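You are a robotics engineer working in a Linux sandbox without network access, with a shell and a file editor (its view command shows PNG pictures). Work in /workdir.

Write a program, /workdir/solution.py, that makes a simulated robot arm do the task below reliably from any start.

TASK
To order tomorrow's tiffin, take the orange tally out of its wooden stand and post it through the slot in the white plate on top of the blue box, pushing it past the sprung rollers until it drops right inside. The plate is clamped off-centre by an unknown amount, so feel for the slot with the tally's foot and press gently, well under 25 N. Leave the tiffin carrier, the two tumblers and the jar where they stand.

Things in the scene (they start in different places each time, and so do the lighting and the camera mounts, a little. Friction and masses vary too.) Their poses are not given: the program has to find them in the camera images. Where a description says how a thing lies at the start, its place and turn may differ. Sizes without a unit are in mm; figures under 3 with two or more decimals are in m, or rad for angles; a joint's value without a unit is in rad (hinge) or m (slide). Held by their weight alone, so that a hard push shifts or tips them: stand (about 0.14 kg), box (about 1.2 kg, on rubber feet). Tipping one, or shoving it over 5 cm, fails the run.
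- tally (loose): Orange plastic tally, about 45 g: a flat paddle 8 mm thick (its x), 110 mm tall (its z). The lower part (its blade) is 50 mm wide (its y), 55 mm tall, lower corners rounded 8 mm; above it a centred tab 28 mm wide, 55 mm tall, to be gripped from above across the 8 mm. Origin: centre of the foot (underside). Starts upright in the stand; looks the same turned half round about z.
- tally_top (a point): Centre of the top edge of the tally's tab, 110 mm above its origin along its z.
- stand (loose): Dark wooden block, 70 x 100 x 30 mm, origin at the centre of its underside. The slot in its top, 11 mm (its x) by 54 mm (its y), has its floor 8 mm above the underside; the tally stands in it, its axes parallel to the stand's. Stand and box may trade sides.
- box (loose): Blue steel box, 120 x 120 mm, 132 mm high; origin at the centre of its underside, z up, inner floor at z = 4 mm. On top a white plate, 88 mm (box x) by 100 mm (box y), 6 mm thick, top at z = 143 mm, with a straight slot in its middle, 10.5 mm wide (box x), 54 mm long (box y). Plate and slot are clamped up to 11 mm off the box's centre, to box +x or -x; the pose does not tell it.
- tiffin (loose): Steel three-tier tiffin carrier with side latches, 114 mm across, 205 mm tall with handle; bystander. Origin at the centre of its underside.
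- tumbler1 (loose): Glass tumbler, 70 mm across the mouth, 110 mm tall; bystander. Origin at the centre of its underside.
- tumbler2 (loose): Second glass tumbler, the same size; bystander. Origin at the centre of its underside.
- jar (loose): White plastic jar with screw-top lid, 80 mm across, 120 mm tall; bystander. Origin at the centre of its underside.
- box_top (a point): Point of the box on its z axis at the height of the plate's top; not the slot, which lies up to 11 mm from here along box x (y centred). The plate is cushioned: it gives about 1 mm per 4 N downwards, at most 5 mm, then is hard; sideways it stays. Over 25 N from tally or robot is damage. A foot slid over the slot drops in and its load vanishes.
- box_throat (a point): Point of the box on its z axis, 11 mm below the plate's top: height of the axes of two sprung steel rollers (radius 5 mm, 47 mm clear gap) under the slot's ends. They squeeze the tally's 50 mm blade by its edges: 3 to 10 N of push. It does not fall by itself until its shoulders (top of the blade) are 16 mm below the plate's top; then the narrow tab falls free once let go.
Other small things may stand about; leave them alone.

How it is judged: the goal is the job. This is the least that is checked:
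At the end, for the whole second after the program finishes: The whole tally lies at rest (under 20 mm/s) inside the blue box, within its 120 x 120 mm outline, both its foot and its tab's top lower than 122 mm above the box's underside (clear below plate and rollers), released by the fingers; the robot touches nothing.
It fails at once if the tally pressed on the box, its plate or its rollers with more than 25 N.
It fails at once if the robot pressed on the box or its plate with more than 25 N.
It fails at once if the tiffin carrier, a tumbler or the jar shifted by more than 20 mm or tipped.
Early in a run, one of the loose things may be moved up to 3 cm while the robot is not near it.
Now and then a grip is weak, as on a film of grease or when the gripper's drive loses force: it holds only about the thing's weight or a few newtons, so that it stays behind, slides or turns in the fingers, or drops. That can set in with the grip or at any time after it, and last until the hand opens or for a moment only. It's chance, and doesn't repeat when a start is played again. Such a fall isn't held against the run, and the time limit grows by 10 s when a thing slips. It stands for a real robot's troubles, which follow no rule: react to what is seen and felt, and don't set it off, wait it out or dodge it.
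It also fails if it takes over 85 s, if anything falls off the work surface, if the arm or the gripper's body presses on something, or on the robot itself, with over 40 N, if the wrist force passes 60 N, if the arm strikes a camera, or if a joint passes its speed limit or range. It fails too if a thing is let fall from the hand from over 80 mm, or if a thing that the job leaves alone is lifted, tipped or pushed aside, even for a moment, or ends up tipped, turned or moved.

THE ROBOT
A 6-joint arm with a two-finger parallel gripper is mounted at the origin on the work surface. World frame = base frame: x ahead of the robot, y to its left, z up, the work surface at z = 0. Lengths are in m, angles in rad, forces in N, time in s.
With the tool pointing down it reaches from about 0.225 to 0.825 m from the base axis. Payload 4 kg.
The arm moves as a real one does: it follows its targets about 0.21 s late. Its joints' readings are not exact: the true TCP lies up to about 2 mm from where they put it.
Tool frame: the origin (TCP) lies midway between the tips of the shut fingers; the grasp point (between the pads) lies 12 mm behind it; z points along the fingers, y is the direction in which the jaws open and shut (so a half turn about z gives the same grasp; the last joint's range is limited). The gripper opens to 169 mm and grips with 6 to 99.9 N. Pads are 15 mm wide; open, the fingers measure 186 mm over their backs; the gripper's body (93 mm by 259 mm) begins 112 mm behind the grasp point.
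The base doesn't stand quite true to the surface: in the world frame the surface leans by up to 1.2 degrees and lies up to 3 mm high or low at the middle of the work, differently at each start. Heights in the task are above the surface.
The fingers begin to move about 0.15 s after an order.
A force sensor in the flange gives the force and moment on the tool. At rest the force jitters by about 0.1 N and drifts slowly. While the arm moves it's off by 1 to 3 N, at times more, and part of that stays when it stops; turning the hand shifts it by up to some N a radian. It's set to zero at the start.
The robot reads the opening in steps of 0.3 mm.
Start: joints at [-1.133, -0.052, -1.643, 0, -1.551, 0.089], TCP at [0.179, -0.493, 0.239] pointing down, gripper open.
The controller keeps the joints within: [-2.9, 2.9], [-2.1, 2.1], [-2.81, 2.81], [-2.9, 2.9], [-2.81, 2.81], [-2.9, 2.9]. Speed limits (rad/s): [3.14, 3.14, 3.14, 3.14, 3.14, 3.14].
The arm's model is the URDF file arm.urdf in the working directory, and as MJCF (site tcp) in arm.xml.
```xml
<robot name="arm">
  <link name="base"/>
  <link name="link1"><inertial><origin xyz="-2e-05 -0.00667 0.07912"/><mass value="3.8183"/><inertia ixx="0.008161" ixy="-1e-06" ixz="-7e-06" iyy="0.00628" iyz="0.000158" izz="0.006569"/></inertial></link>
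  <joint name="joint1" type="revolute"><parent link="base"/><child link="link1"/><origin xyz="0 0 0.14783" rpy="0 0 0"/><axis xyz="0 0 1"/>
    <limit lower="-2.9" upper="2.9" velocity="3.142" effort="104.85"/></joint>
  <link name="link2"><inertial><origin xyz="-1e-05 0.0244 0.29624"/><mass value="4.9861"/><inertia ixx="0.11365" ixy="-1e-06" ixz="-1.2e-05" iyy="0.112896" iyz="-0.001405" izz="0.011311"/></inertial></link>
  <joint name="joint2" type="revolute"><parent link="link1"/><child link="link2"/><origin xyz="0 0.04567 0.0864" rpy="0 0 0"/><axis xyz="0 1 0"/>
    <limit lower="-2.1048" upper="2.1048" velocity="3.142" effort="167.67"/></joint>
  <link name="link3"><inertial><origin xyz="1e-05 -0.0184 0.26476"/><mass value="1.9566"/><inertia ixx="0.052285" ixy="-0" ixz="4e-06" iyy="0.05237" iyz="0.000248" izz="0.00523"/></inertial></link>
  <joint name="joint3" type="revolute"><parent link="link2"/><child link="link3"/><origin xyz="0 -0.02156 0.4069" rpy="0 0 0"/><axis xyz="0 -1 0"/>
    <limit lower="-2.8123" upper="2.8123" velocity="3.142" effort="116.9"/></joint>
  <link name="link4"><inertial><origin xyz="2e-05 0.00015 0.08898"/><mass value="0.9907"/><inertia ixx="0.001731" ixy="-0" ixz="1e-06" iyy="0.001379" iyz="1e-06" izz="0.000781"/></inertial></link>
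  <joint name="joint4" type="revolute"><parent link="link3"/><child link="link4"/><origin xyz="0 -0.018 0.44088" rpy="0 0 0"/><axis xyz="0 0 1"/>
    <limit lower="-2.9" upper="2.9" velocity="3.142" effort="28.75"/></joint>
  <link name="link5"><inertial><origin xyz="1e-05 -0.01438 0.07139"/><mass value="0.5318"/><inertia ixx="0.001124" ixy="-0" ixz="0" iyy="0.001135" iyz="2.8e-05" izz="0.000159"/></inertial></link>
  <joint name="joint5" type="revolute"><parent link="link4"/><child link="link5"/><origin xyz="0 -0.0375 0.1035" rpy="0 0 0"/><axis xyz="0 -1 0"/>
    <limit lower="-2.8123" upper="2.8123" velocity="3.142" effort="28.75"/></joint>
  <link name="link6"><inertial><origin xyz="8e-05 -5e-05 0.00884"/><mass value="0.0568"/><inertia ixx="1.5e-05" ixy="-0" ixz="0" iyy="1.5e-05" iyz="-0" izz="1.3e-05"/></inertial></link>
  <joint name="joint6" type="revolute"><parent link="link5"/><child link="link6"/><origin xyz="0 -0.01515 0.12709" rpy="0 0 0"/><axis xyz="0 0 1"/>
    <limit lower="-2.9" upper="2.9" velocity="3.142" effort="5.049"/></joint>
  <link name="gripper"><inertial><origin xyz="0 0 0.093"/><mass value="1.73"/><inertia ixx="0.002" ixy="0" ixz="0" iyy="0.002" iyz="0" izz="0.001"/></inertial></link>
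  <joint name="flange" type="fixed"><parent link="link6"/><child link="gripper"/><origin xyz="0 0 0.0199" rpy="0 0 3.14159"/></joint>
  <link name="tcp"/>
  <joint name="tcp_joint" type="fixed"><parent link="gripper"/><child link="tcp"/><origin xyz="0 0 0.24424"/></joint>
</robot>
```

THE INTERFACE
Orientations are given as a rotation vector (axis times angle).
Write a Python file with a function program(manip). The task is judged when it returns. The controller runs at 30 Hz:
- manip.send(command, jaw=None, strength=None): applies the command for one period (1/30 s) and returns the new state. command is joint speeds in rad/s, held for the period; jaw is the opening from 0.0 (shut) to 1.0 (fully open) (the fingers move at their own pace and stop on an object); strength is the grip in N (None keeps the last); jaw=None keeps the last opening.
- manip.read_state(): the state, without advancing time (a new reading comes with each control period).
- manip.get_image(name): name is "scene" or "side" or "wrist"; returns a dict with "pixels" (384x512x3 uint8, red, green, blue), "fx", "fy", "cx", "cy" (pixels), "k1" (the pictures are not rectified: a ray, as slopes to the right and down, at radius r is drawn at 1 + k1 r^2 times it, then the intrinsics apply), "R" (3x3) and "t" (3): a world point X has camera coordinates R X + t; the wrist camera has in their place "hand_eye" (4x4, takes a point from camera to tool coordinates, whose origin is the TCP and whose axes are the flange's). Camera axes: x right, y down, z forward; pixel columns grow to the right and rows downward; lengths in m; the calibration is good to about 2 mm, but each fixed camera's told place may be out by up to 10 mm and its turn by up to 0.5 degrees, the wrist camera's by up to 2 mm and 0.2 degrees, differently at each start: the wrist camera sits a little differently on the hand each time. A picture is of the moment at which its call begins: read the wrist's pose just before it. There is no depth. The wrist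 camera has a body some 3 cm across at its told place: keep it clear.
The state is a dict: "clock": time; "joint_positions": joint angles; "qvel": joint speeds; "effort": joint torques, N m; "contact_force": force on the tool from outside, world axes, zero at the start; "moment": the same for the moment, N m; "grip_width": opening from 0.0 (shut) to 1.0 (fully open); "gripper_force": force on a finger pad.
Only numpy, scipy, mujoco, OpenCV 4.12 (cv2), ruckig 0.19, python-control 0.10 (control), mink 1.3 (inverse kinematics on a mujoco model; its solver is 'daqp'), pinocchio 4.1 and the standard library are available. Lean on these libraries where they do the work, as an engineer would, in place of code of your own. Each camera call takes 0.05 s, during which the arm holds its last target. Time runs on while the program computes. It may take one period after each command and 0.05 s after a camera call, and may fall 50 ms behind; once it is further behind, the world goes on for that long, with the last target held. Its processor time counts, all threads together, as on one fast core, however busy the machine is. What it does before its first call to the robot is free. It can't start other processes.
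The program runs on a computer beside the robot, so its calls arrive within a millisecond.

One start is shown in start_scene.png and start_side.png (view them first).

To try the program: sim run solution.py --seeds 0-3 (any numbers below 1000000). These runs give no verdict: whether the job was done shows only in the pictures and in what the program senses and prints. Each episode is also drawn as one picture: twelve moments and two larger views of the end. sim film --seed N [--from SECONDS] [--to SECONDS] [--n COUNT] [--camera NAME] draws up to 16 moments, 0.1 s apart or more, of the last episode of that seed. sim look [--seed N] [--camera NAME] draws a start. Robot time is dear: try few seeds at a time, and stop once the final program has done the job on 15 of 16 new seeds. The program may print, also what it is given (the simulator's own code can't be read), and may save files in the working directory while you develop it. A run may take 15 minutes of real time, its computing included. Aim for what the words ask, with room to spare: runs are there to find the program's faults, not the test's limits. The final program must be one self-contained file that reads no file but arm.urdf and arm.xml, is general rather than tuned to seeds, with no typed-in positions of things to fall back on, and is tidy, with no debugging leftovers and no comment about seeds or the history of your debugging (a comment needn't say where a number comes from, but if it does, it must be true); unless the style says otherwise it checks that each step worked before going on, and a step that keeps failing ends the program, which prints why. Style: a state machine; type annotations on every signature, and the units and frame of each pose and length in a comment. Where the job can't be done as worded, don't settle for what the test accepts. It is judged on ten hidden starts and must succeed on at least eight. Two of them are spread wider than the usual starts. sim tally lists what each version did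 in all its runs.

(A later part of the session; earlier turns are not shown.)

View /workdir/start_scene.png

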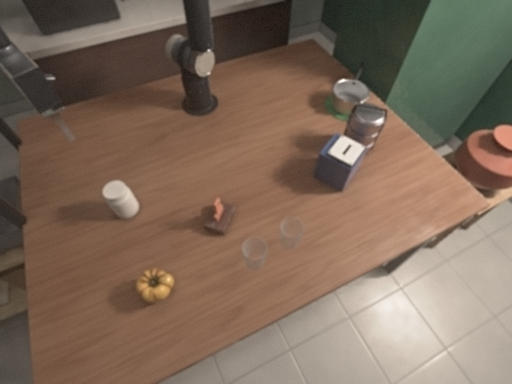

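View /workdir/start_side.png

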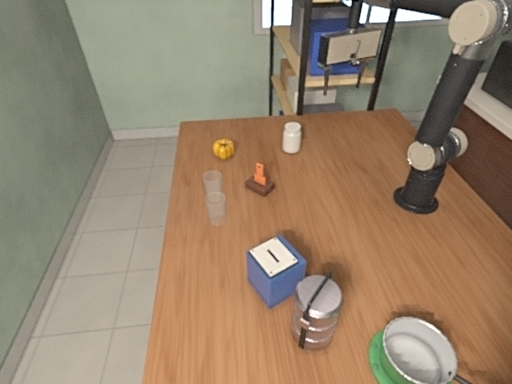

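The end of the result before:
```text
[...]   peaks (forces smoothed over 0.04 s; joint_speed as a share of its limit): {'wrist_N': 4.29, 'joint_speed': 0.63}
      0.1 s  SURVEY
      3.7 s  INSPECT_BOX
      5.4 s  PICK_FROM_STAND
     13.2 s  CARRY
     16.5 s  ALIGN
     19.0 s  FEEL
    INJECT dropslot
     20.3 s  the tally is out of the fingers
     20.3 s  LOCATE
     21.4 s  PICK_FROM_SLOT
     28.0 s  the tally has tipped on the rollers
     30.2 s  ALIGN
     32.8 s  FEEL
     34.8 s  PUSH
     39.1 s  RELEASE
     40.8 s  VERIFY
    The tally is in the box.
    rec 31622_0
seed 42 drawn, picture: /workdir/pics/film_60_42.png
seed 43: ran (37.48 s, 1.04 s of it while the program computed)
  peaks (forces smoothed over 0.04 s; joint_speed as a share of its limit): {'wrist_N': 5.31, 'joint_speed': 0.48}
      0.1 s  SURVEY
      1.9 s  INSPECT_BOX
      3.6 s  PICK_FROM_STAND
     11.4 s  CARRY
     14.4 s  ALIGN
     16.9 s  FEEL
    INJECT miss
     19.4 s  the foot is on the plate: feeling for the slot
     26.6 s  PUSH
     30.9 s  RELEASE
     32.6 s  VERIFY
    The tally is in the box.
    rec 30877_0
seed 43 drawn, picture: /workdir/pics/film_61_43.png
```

```bash
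cd /workdir; md5sum solution.py; sim run solution.py --seeds 5000-5015 > dev/final.txt; grep -v -E "drawn|printed| (SURVEY|INSPECT_BOX|CARRY|ALIGN|FEEL|PUSH|RELEASE|VERIFY)$" dev/final.txt | sed 's/(forces.*limit)//'; python3 - <<'E'
import re,cv2,numpy as np
fs=re.findall(r'picture: (\S+)',open('/workdir/dev/final.txt').read()); ims=[]
for f in fs:
    im=cv2.imread(f); a=cv2.resize(im[675:,600:],(400,300)); b=im[675+60:675+360,100:500]
    c=np.hstack([cv2.resize(im[:225,:300],(400,300)),cv2.resize(im[450:675,900:],(400,300)),a]); cv2.putText(c,f[-8:-4],(5,290),0,.7,(0,255,255),2); ims.append(c)
for j in (0,1): cv2.imwrite(f'/workdir/m{j+2}.png',np.vstack([np.hstack(ims[i:i+2]) for i in range(8*j,8*j+8,2)]))
E
```

View /workdir/m2.png

View /workdir/m3.png

```text
cbc19b20e87cb5f21c580543dbb5512a  solution.py
seed 5000: ran (29.51 s, 1.23 s of it while the program computed)
  peaks : {'wrist_N': 3.81, 'joint_speed': 0.45}
      3.9 s  PICK_FROM_STAND
    The tally is in the box.
seed 5001: ran (19.12 s, 0.63 s of it while the program computed)
  peaks : {'wrist_N': 4.61, 'joint_speed': 0.63}
      3.8 s  PICK_FROM_STAND
    Stopped: cannot see the plate under the tally.
seed 5002: ran (39.92 s, 1.32 s of it while the program computed)
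  peaks : {'wrist_N': 4.17, 'joint_speed': 0.56}
      5.4 s  PICK_FROM_STAND
     12.8 s  weak grip: 10 N, the tally stayed 2 mm behind
     14.3 s  PICK_FROM_STAND
    The tally is in the box.
seed 5003: ran (29.25 s, 1.0 s of it while the program computed)
  peaks : {'wrist_N': 3.73, 'joint_speed': 0.49}
      3.6 s  PICK_FROM_STAND
    The tally is in the box.
seed 5004: ran (29.28 s, 1.17 s of it while the program computed)
  peaks : {'wrist_N': 4.1, 'joint_speed': 0.58}
      3.8 s  PICK_FROM_STAND
    The tally is in the box.
seed 5005: ran (29.43 s, 1.25 s of it while the program computed)
  peaks : {'wrist_N': 4.39, 'joint_speed': 0.47}
      3.7 s  PICK_FROM_STAND
    The tally is in the box.
seed 5006: ran (31.81 s, 0.97 s of it while the program computed)
  peaks : {'wrist_N': 4.27, 'joint_speed': 0.62}
      5.2 s  PICK_FROM_STAND
    The tally is in the box.
seed 5007: ran (30.12 s, 1.26 s of it while the program computed)
  peaks : {'wrist_N': 3.86, 'joint_speed': 0.61}
      3.6 s  PICK_FROM_STAND
     16.4 s  weak grip: the foot has moved 4 mm sideways, 6 mm out
    The tally is in the box.
seed 5008: ran (38.96 s, 1.46 s of it while the program computed)
  peaks : {'wrist_N': 4.54, 'joint_speed': 0.46}
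     12.2 s  PICK_FROM_STAND
    The tally is in the box.
seed 5009: ran (29.41 s, 1.16 s of it while the program computed)
  peaks : {'wrist_N': 4.12, 'joint_speed': 0.49}
      3.9 s  PICK_FROM_STAND
    The tally is in the box.
seed 5010: ran (30.21 s, 1.06 s of it while the program computed)
  peaks : {'wrist_N': 4.13, 'joint_speed': 0.63}
      3.7 s  PICK_FROM_STAND
    The tally is in the box.
seed 5011: ran (29.54 s, 1.02 s of it while the program computed)
  peaks : {'wrist_N': 4.01, 'joint_speed': 0.47}
      3.6 s  PICK_FROM_STAND
    The tally is in the box.
seed 5012: ran (29.57 s, 0.95 s of it while the program computed)
  peaks : {'wrist_N': 3.91, 'joint_speed': 0.5}
      3.6 s  PICK_FROM_STAND
    The tally is in the box.
seed 5013: ran (28.87 s, 1.02 s of it while the program computed)
  peaks : {'wrist_N': 4.16, 'joint_speed': 0.49}
      3.6 s  PICK_FROM_STAND
    The tally is in the box.
seed 5014: ran (29.67 s, 1.05 s of it while the program computed)
  peaks : {'wrist_N': 4.22, 'joint_speed': 0.43}
      3.6 s  PICK_FROM_STAND
    The tally is in the box.
seed 5015: ran (31.72 s, 1.02 s of it while the program computed)
  peaks : {'wrist_N': 3.7, 'joint_speed': 0.36}
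      5.4 s  PICK_FROM_STAND
    The tally is in the box.
16 run
```

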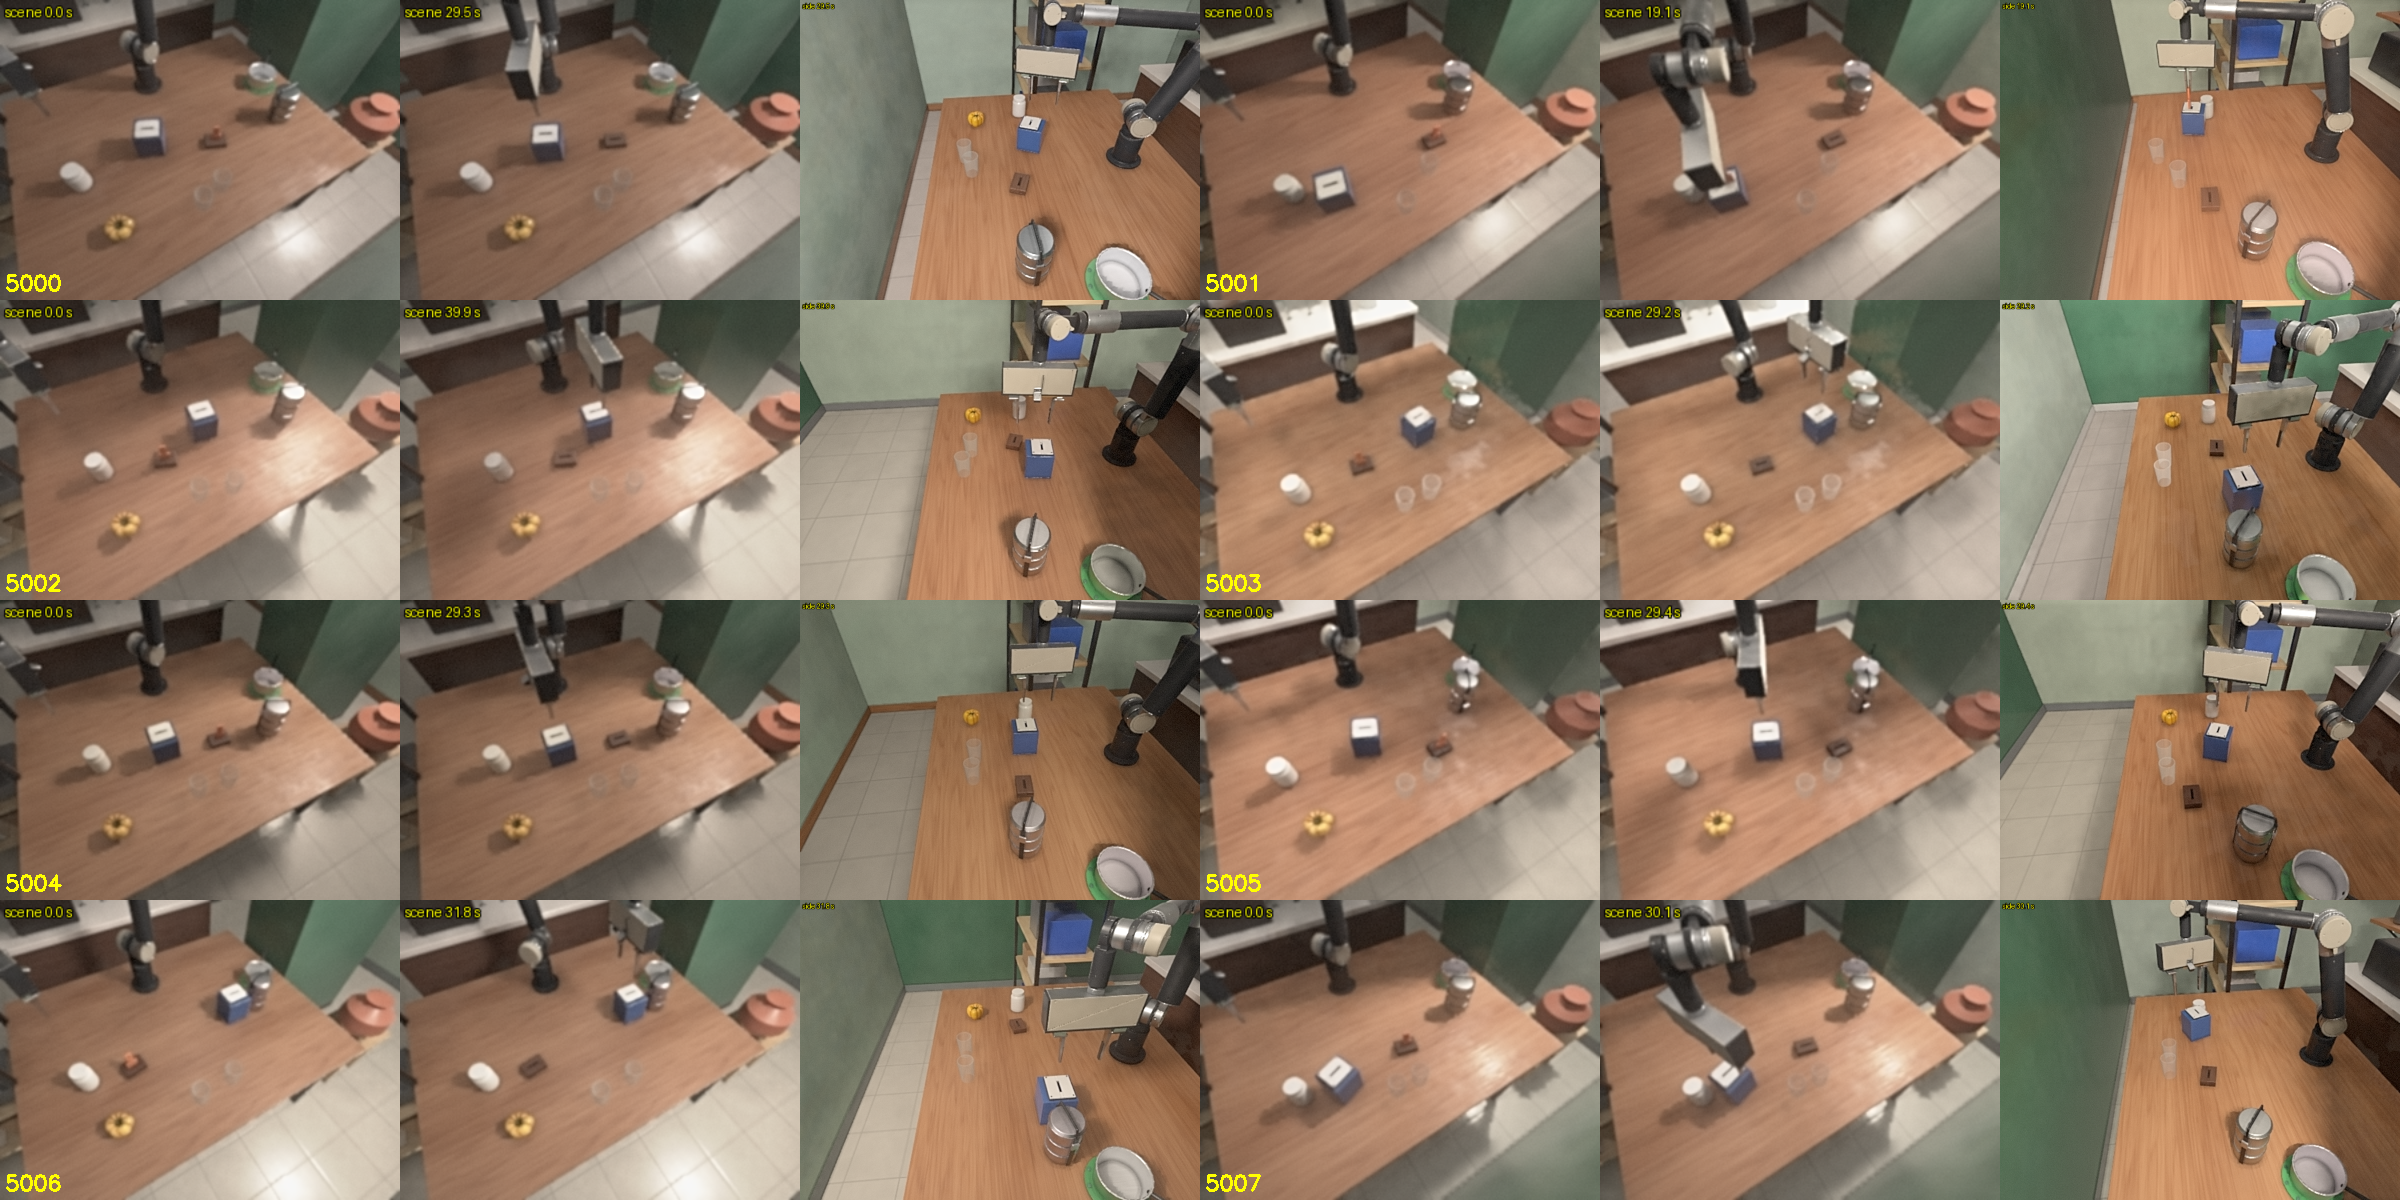

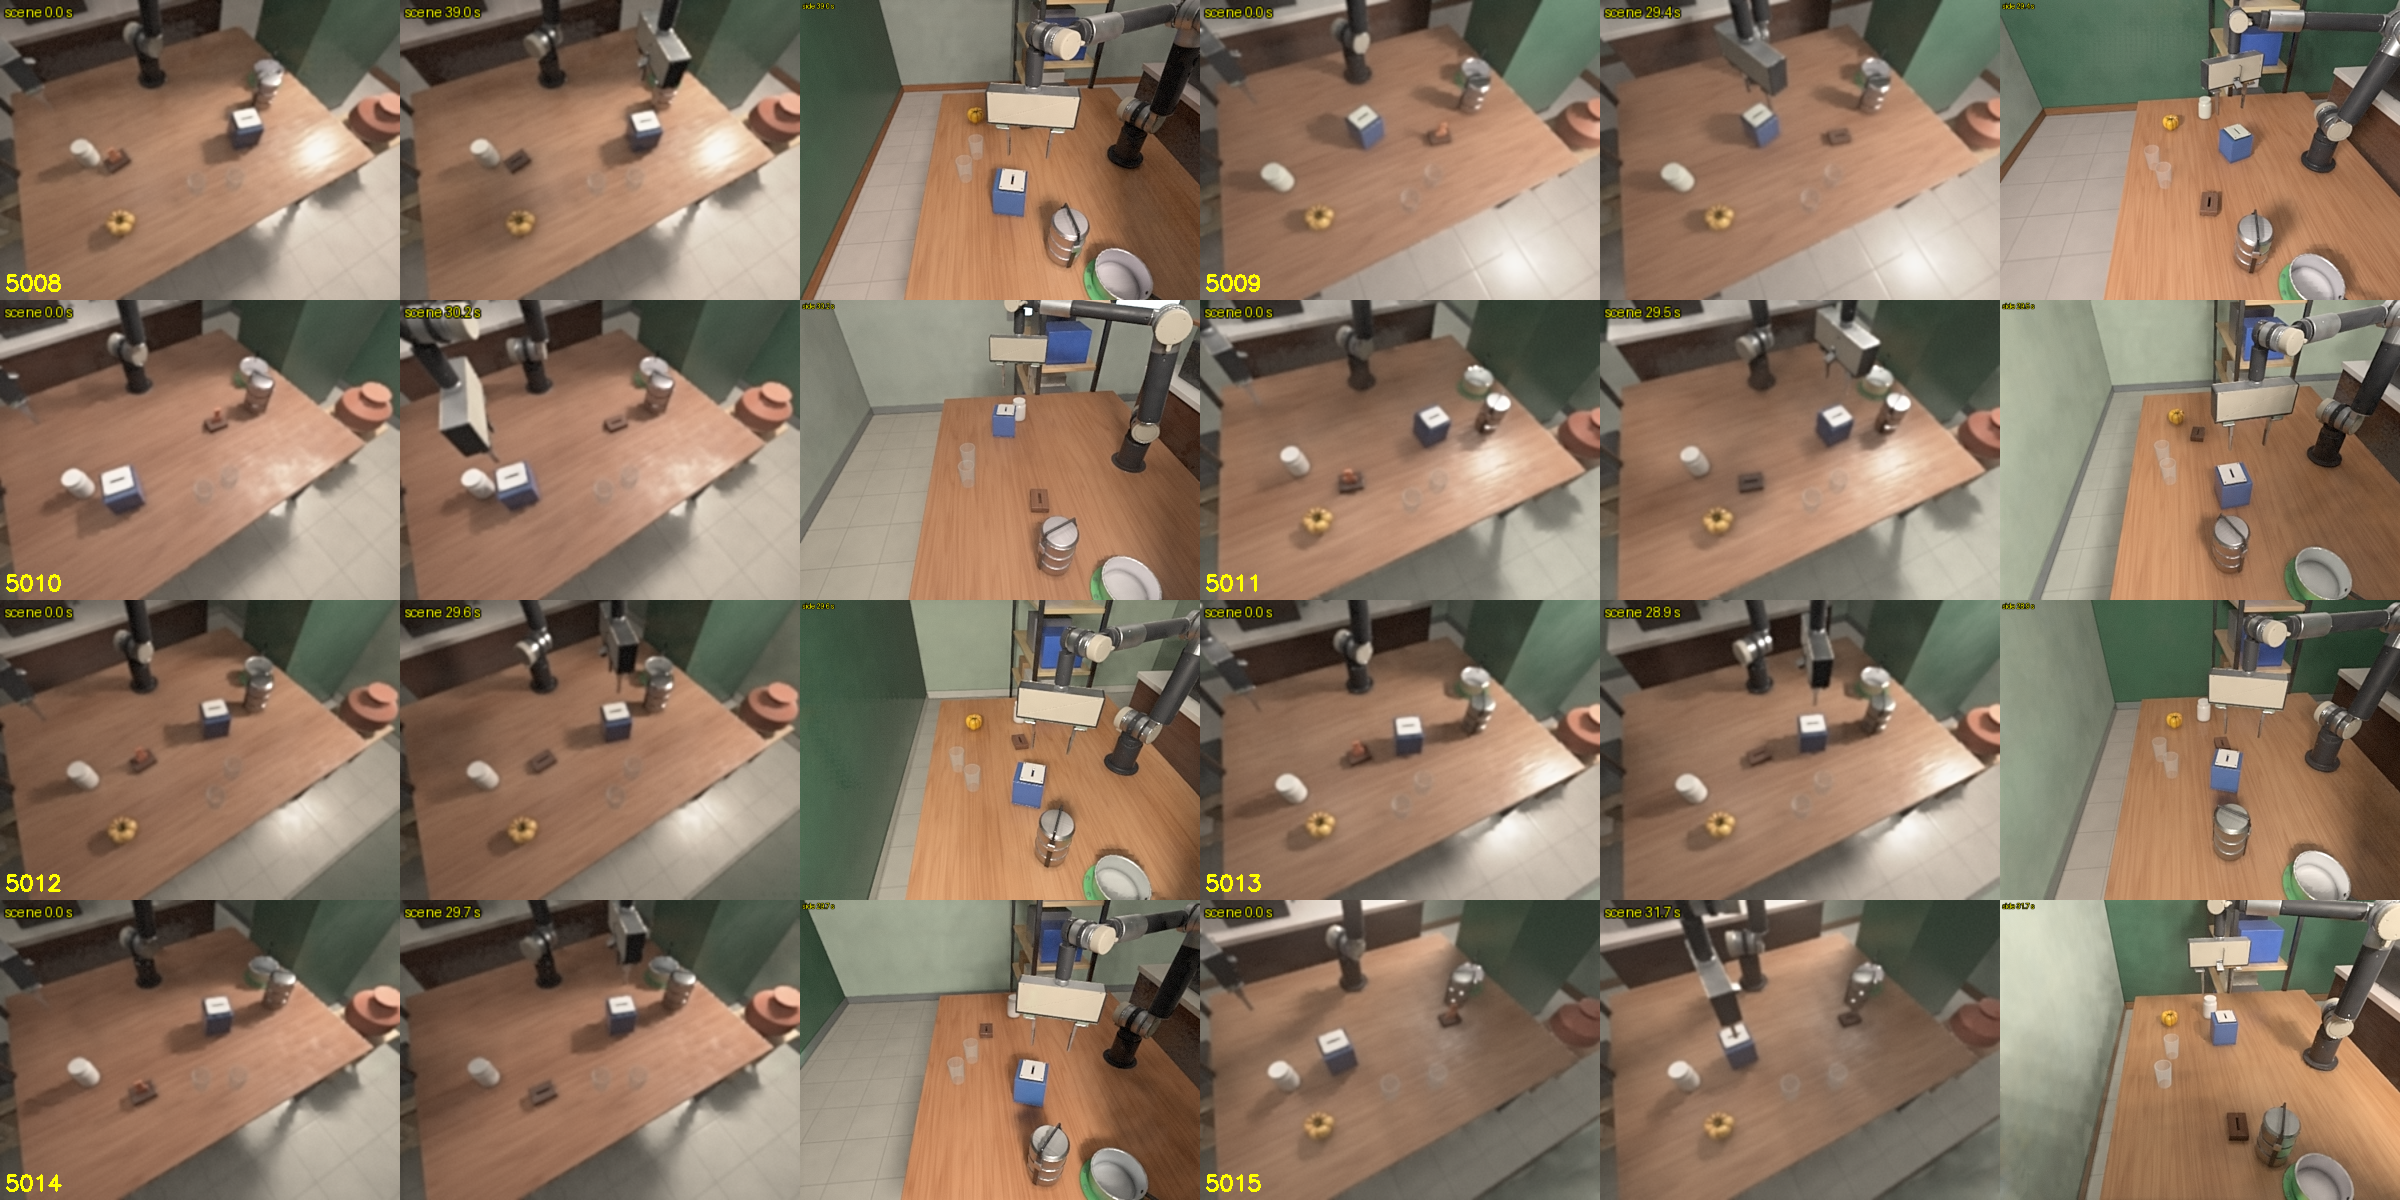

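```bash
cd /workdir; grep -A12 "^seed 5001: " dev/final.txt; grep -A6 "^seed 5008: " dev/final.txt; sim film --seed 5001 --from 3 --to 19 --n 16 --camera wrist; sim tally | tail -8; md5sum solution.py; grep -n -i -E "seed|debug|pickle|open\(" solution.py; wc -l solution.py
```

```text
seed 5001: ran (19.12 s, 0.63 s of it while the program computed)
  peaks (forces smoothed over 0.04 s; joint_speed as a share of its limit): {'wrist_N': 4.61, 'joint_speed': 0.63}
  printed:
      0.0 s  SURVEY
      1.8 s  INSPECT_BOX
      3.8 s  PICK_FROM_STAND
     11.5 s  CARRY
     14.4 s  ALIGN
    Stopped: cannot see the plate under the tally.
seed 5002: ran (39.92 s, 1.32 s of it while the program computed)
  peaks (forces smoothed over 0.04 s; joint_speed as a share of its limit): {'wrist_N': 4.17, 'joint_speed': 0.56}
  printed:
      0.0 s  SURVEY
seed 5008: ran (38.96 s, 1.46 s of it while the program computed)
  peaks (forces smoothed over 0.04 s; joint_speed as a share of its limit): {'wrist_N': 4.54, 'joint_speed': 0.46}
  printed:
      0.0 s  SURVEY
     10.1 s  INSPECT_BOX
     12.2 s  PICK_FROM_STAND
     20.3 s  CARRY
picture: /workdir/pics/part_0_5001.png
version 6, dev/run.py: 6 runs, on seeds 12-15,17,19; peak wrist force 5 N, highest fall 50 mm, largest shift of a thing to be left alone 2 mm
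version 7, dev/runi.py: 4 runs, on seeds 30-33; peak wrist force 39 N, highest fall 184 mm, largest shift of a thing to be left alone 2 mm
version 8, dev/runi.py: 5 runs, on seeds 31-35; peak wrist force 43 N, highest fall 198 mm, largest shift of a thing to be left alone 2 mm
version 9, dev/runi.py: 3 runs, on seeds 32,34,36; peak wrist force 15 N, highest fall 111 mm, largest shift of a thing to be left alone 0 mm
version 10, dev/runi.py: 1 runs, on seeds 34; peak wrist force 12 N, highest fall 46 mm, largest shift of a thing to be left alone 0 mm
version 11, dev/run.py: 12 runs, on seeds 100-111; peak wrist force 8 N, highest fall 51 mm, largest shift of a thing to be left alone 3 mm
version 12, dev/runi.py: 4 runs, on seeds 40-43; peak wrist force 10 N, highest fall 167 mm, largest shift of a thing to be left alone 0 mm
version 13, solution.py as it stands: 16 runs, on seeds 5000-5015; peak wrist force 5 N, highest fall 50 mm, largest shift of a thing to be left alone 6 mm
cbc19b20e87cb5f21c580543dbb5512a  solution.py
1371 solution.py
```

View /workdir/pics/part_0_5001.png

```bash
cd /workdir; sim tally; ls pics | grep 5001
```

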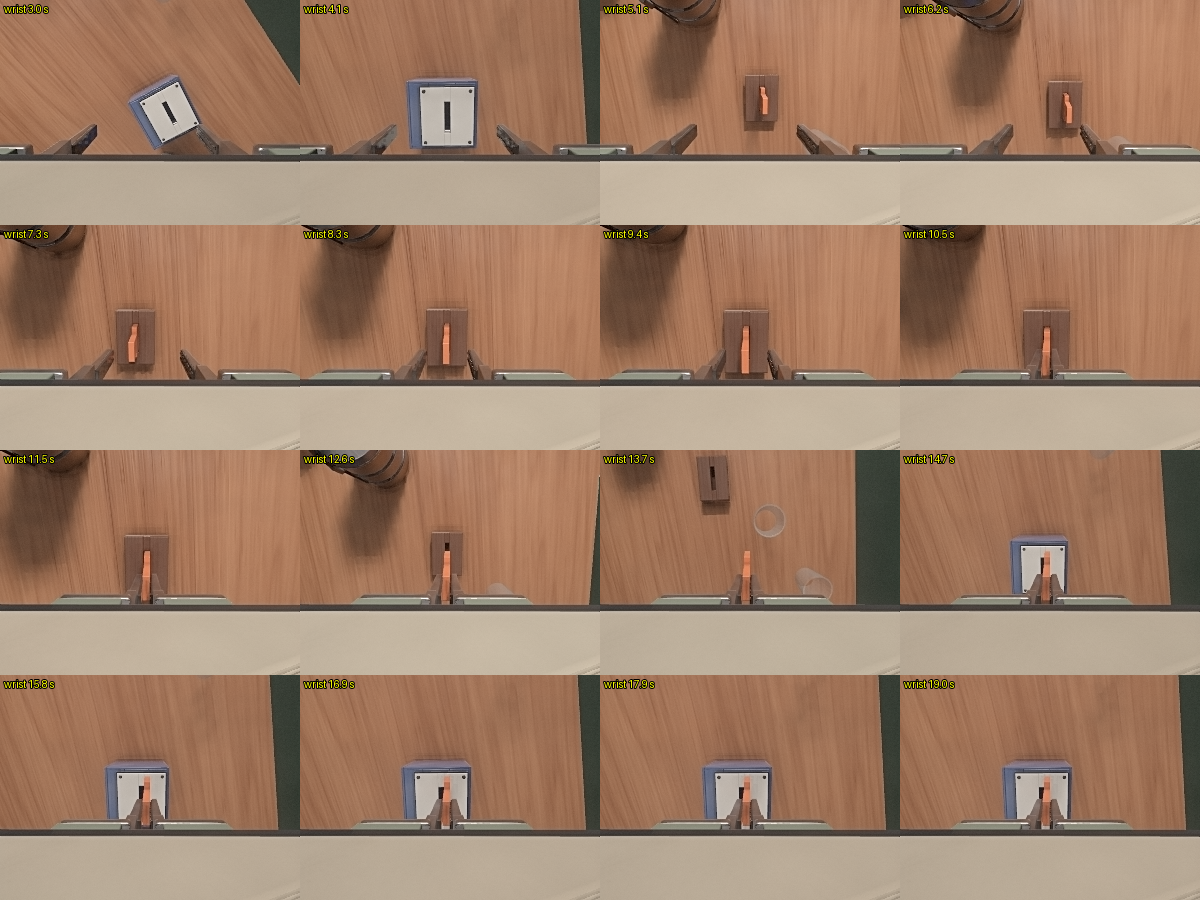

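```text
versions 1-1: 1 runs
version 2, dev/c1.py: 6 runs, on seeds 1-6; peak wrist force 2 N, highest fall 0 mm, largest shift of a thing to be left alone 0 mm
version 3, dev/c2.py: 3 runs, on seeds 4-6; peak wrist force 4 N, highest fall 51 mm, largest shift of a thing to be left alone 1 mm
version 4, solution.py: 12 runs, on seeds 10-21; peak wrist force 18 N, highest fall 52 mm, largest shift of a thing to be left alone 6 mm
version 5, dev/run.py: 4 runs, on seeds 11,13-14,19; peak wrist force 8 N, highest fall 50 mm, largest shift of a thing to be left alone 4 mm
version 6, dev/run.py: 6 runs, on seeds 12-15,17,19; peak wrist force 5 N, highest fall 50 mm, largest shift of a thing to be left alone 2 mm
version 7, dev/runi.py: 4 runs, on seeds 30-33; peak wrist force 39 N, highest fall 184 mm, largest shift of a thing to be left alone 2 mm
version 8, dev/runi.py: 5 runs, on seeds 31-35; peak wrist force 43 N, highest fall 198 mm, largest shift of a thing to be left alone 2 mm
version 9, dev/runi.py: 3 runs, on seeds 32,34,36; peak wrist force 15 N, highest fall 111 mm, largest shift of a thing to be left alone 0 mm
version 10, dev/runi.py: 1 runs, on seeds 34; peak wrist force 12 N, highest fall 46 mm, largest shift of a thing to be left alone 0 mm
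version 11, dev/run.py: 12 runs, on seeds 100-111; peak wrist force 8 N, highest fall 51 mm, largest shift of a thing to be left alone 3 mm
version 12, dev/runi.py: 4 runs, on seeds 40-43; peak wrist force 10 N, highest fall 167 mm, largest shift of a thing to be left alone 0 mm
version 13, solution.py as it stands: 16 runs, on seeds 5000-5015; peak wrist force 5 N, highest fall 50 mm, largest shift of a thing to be left alone 6 mm
film_77_5001.png
part_0_5001.png
```

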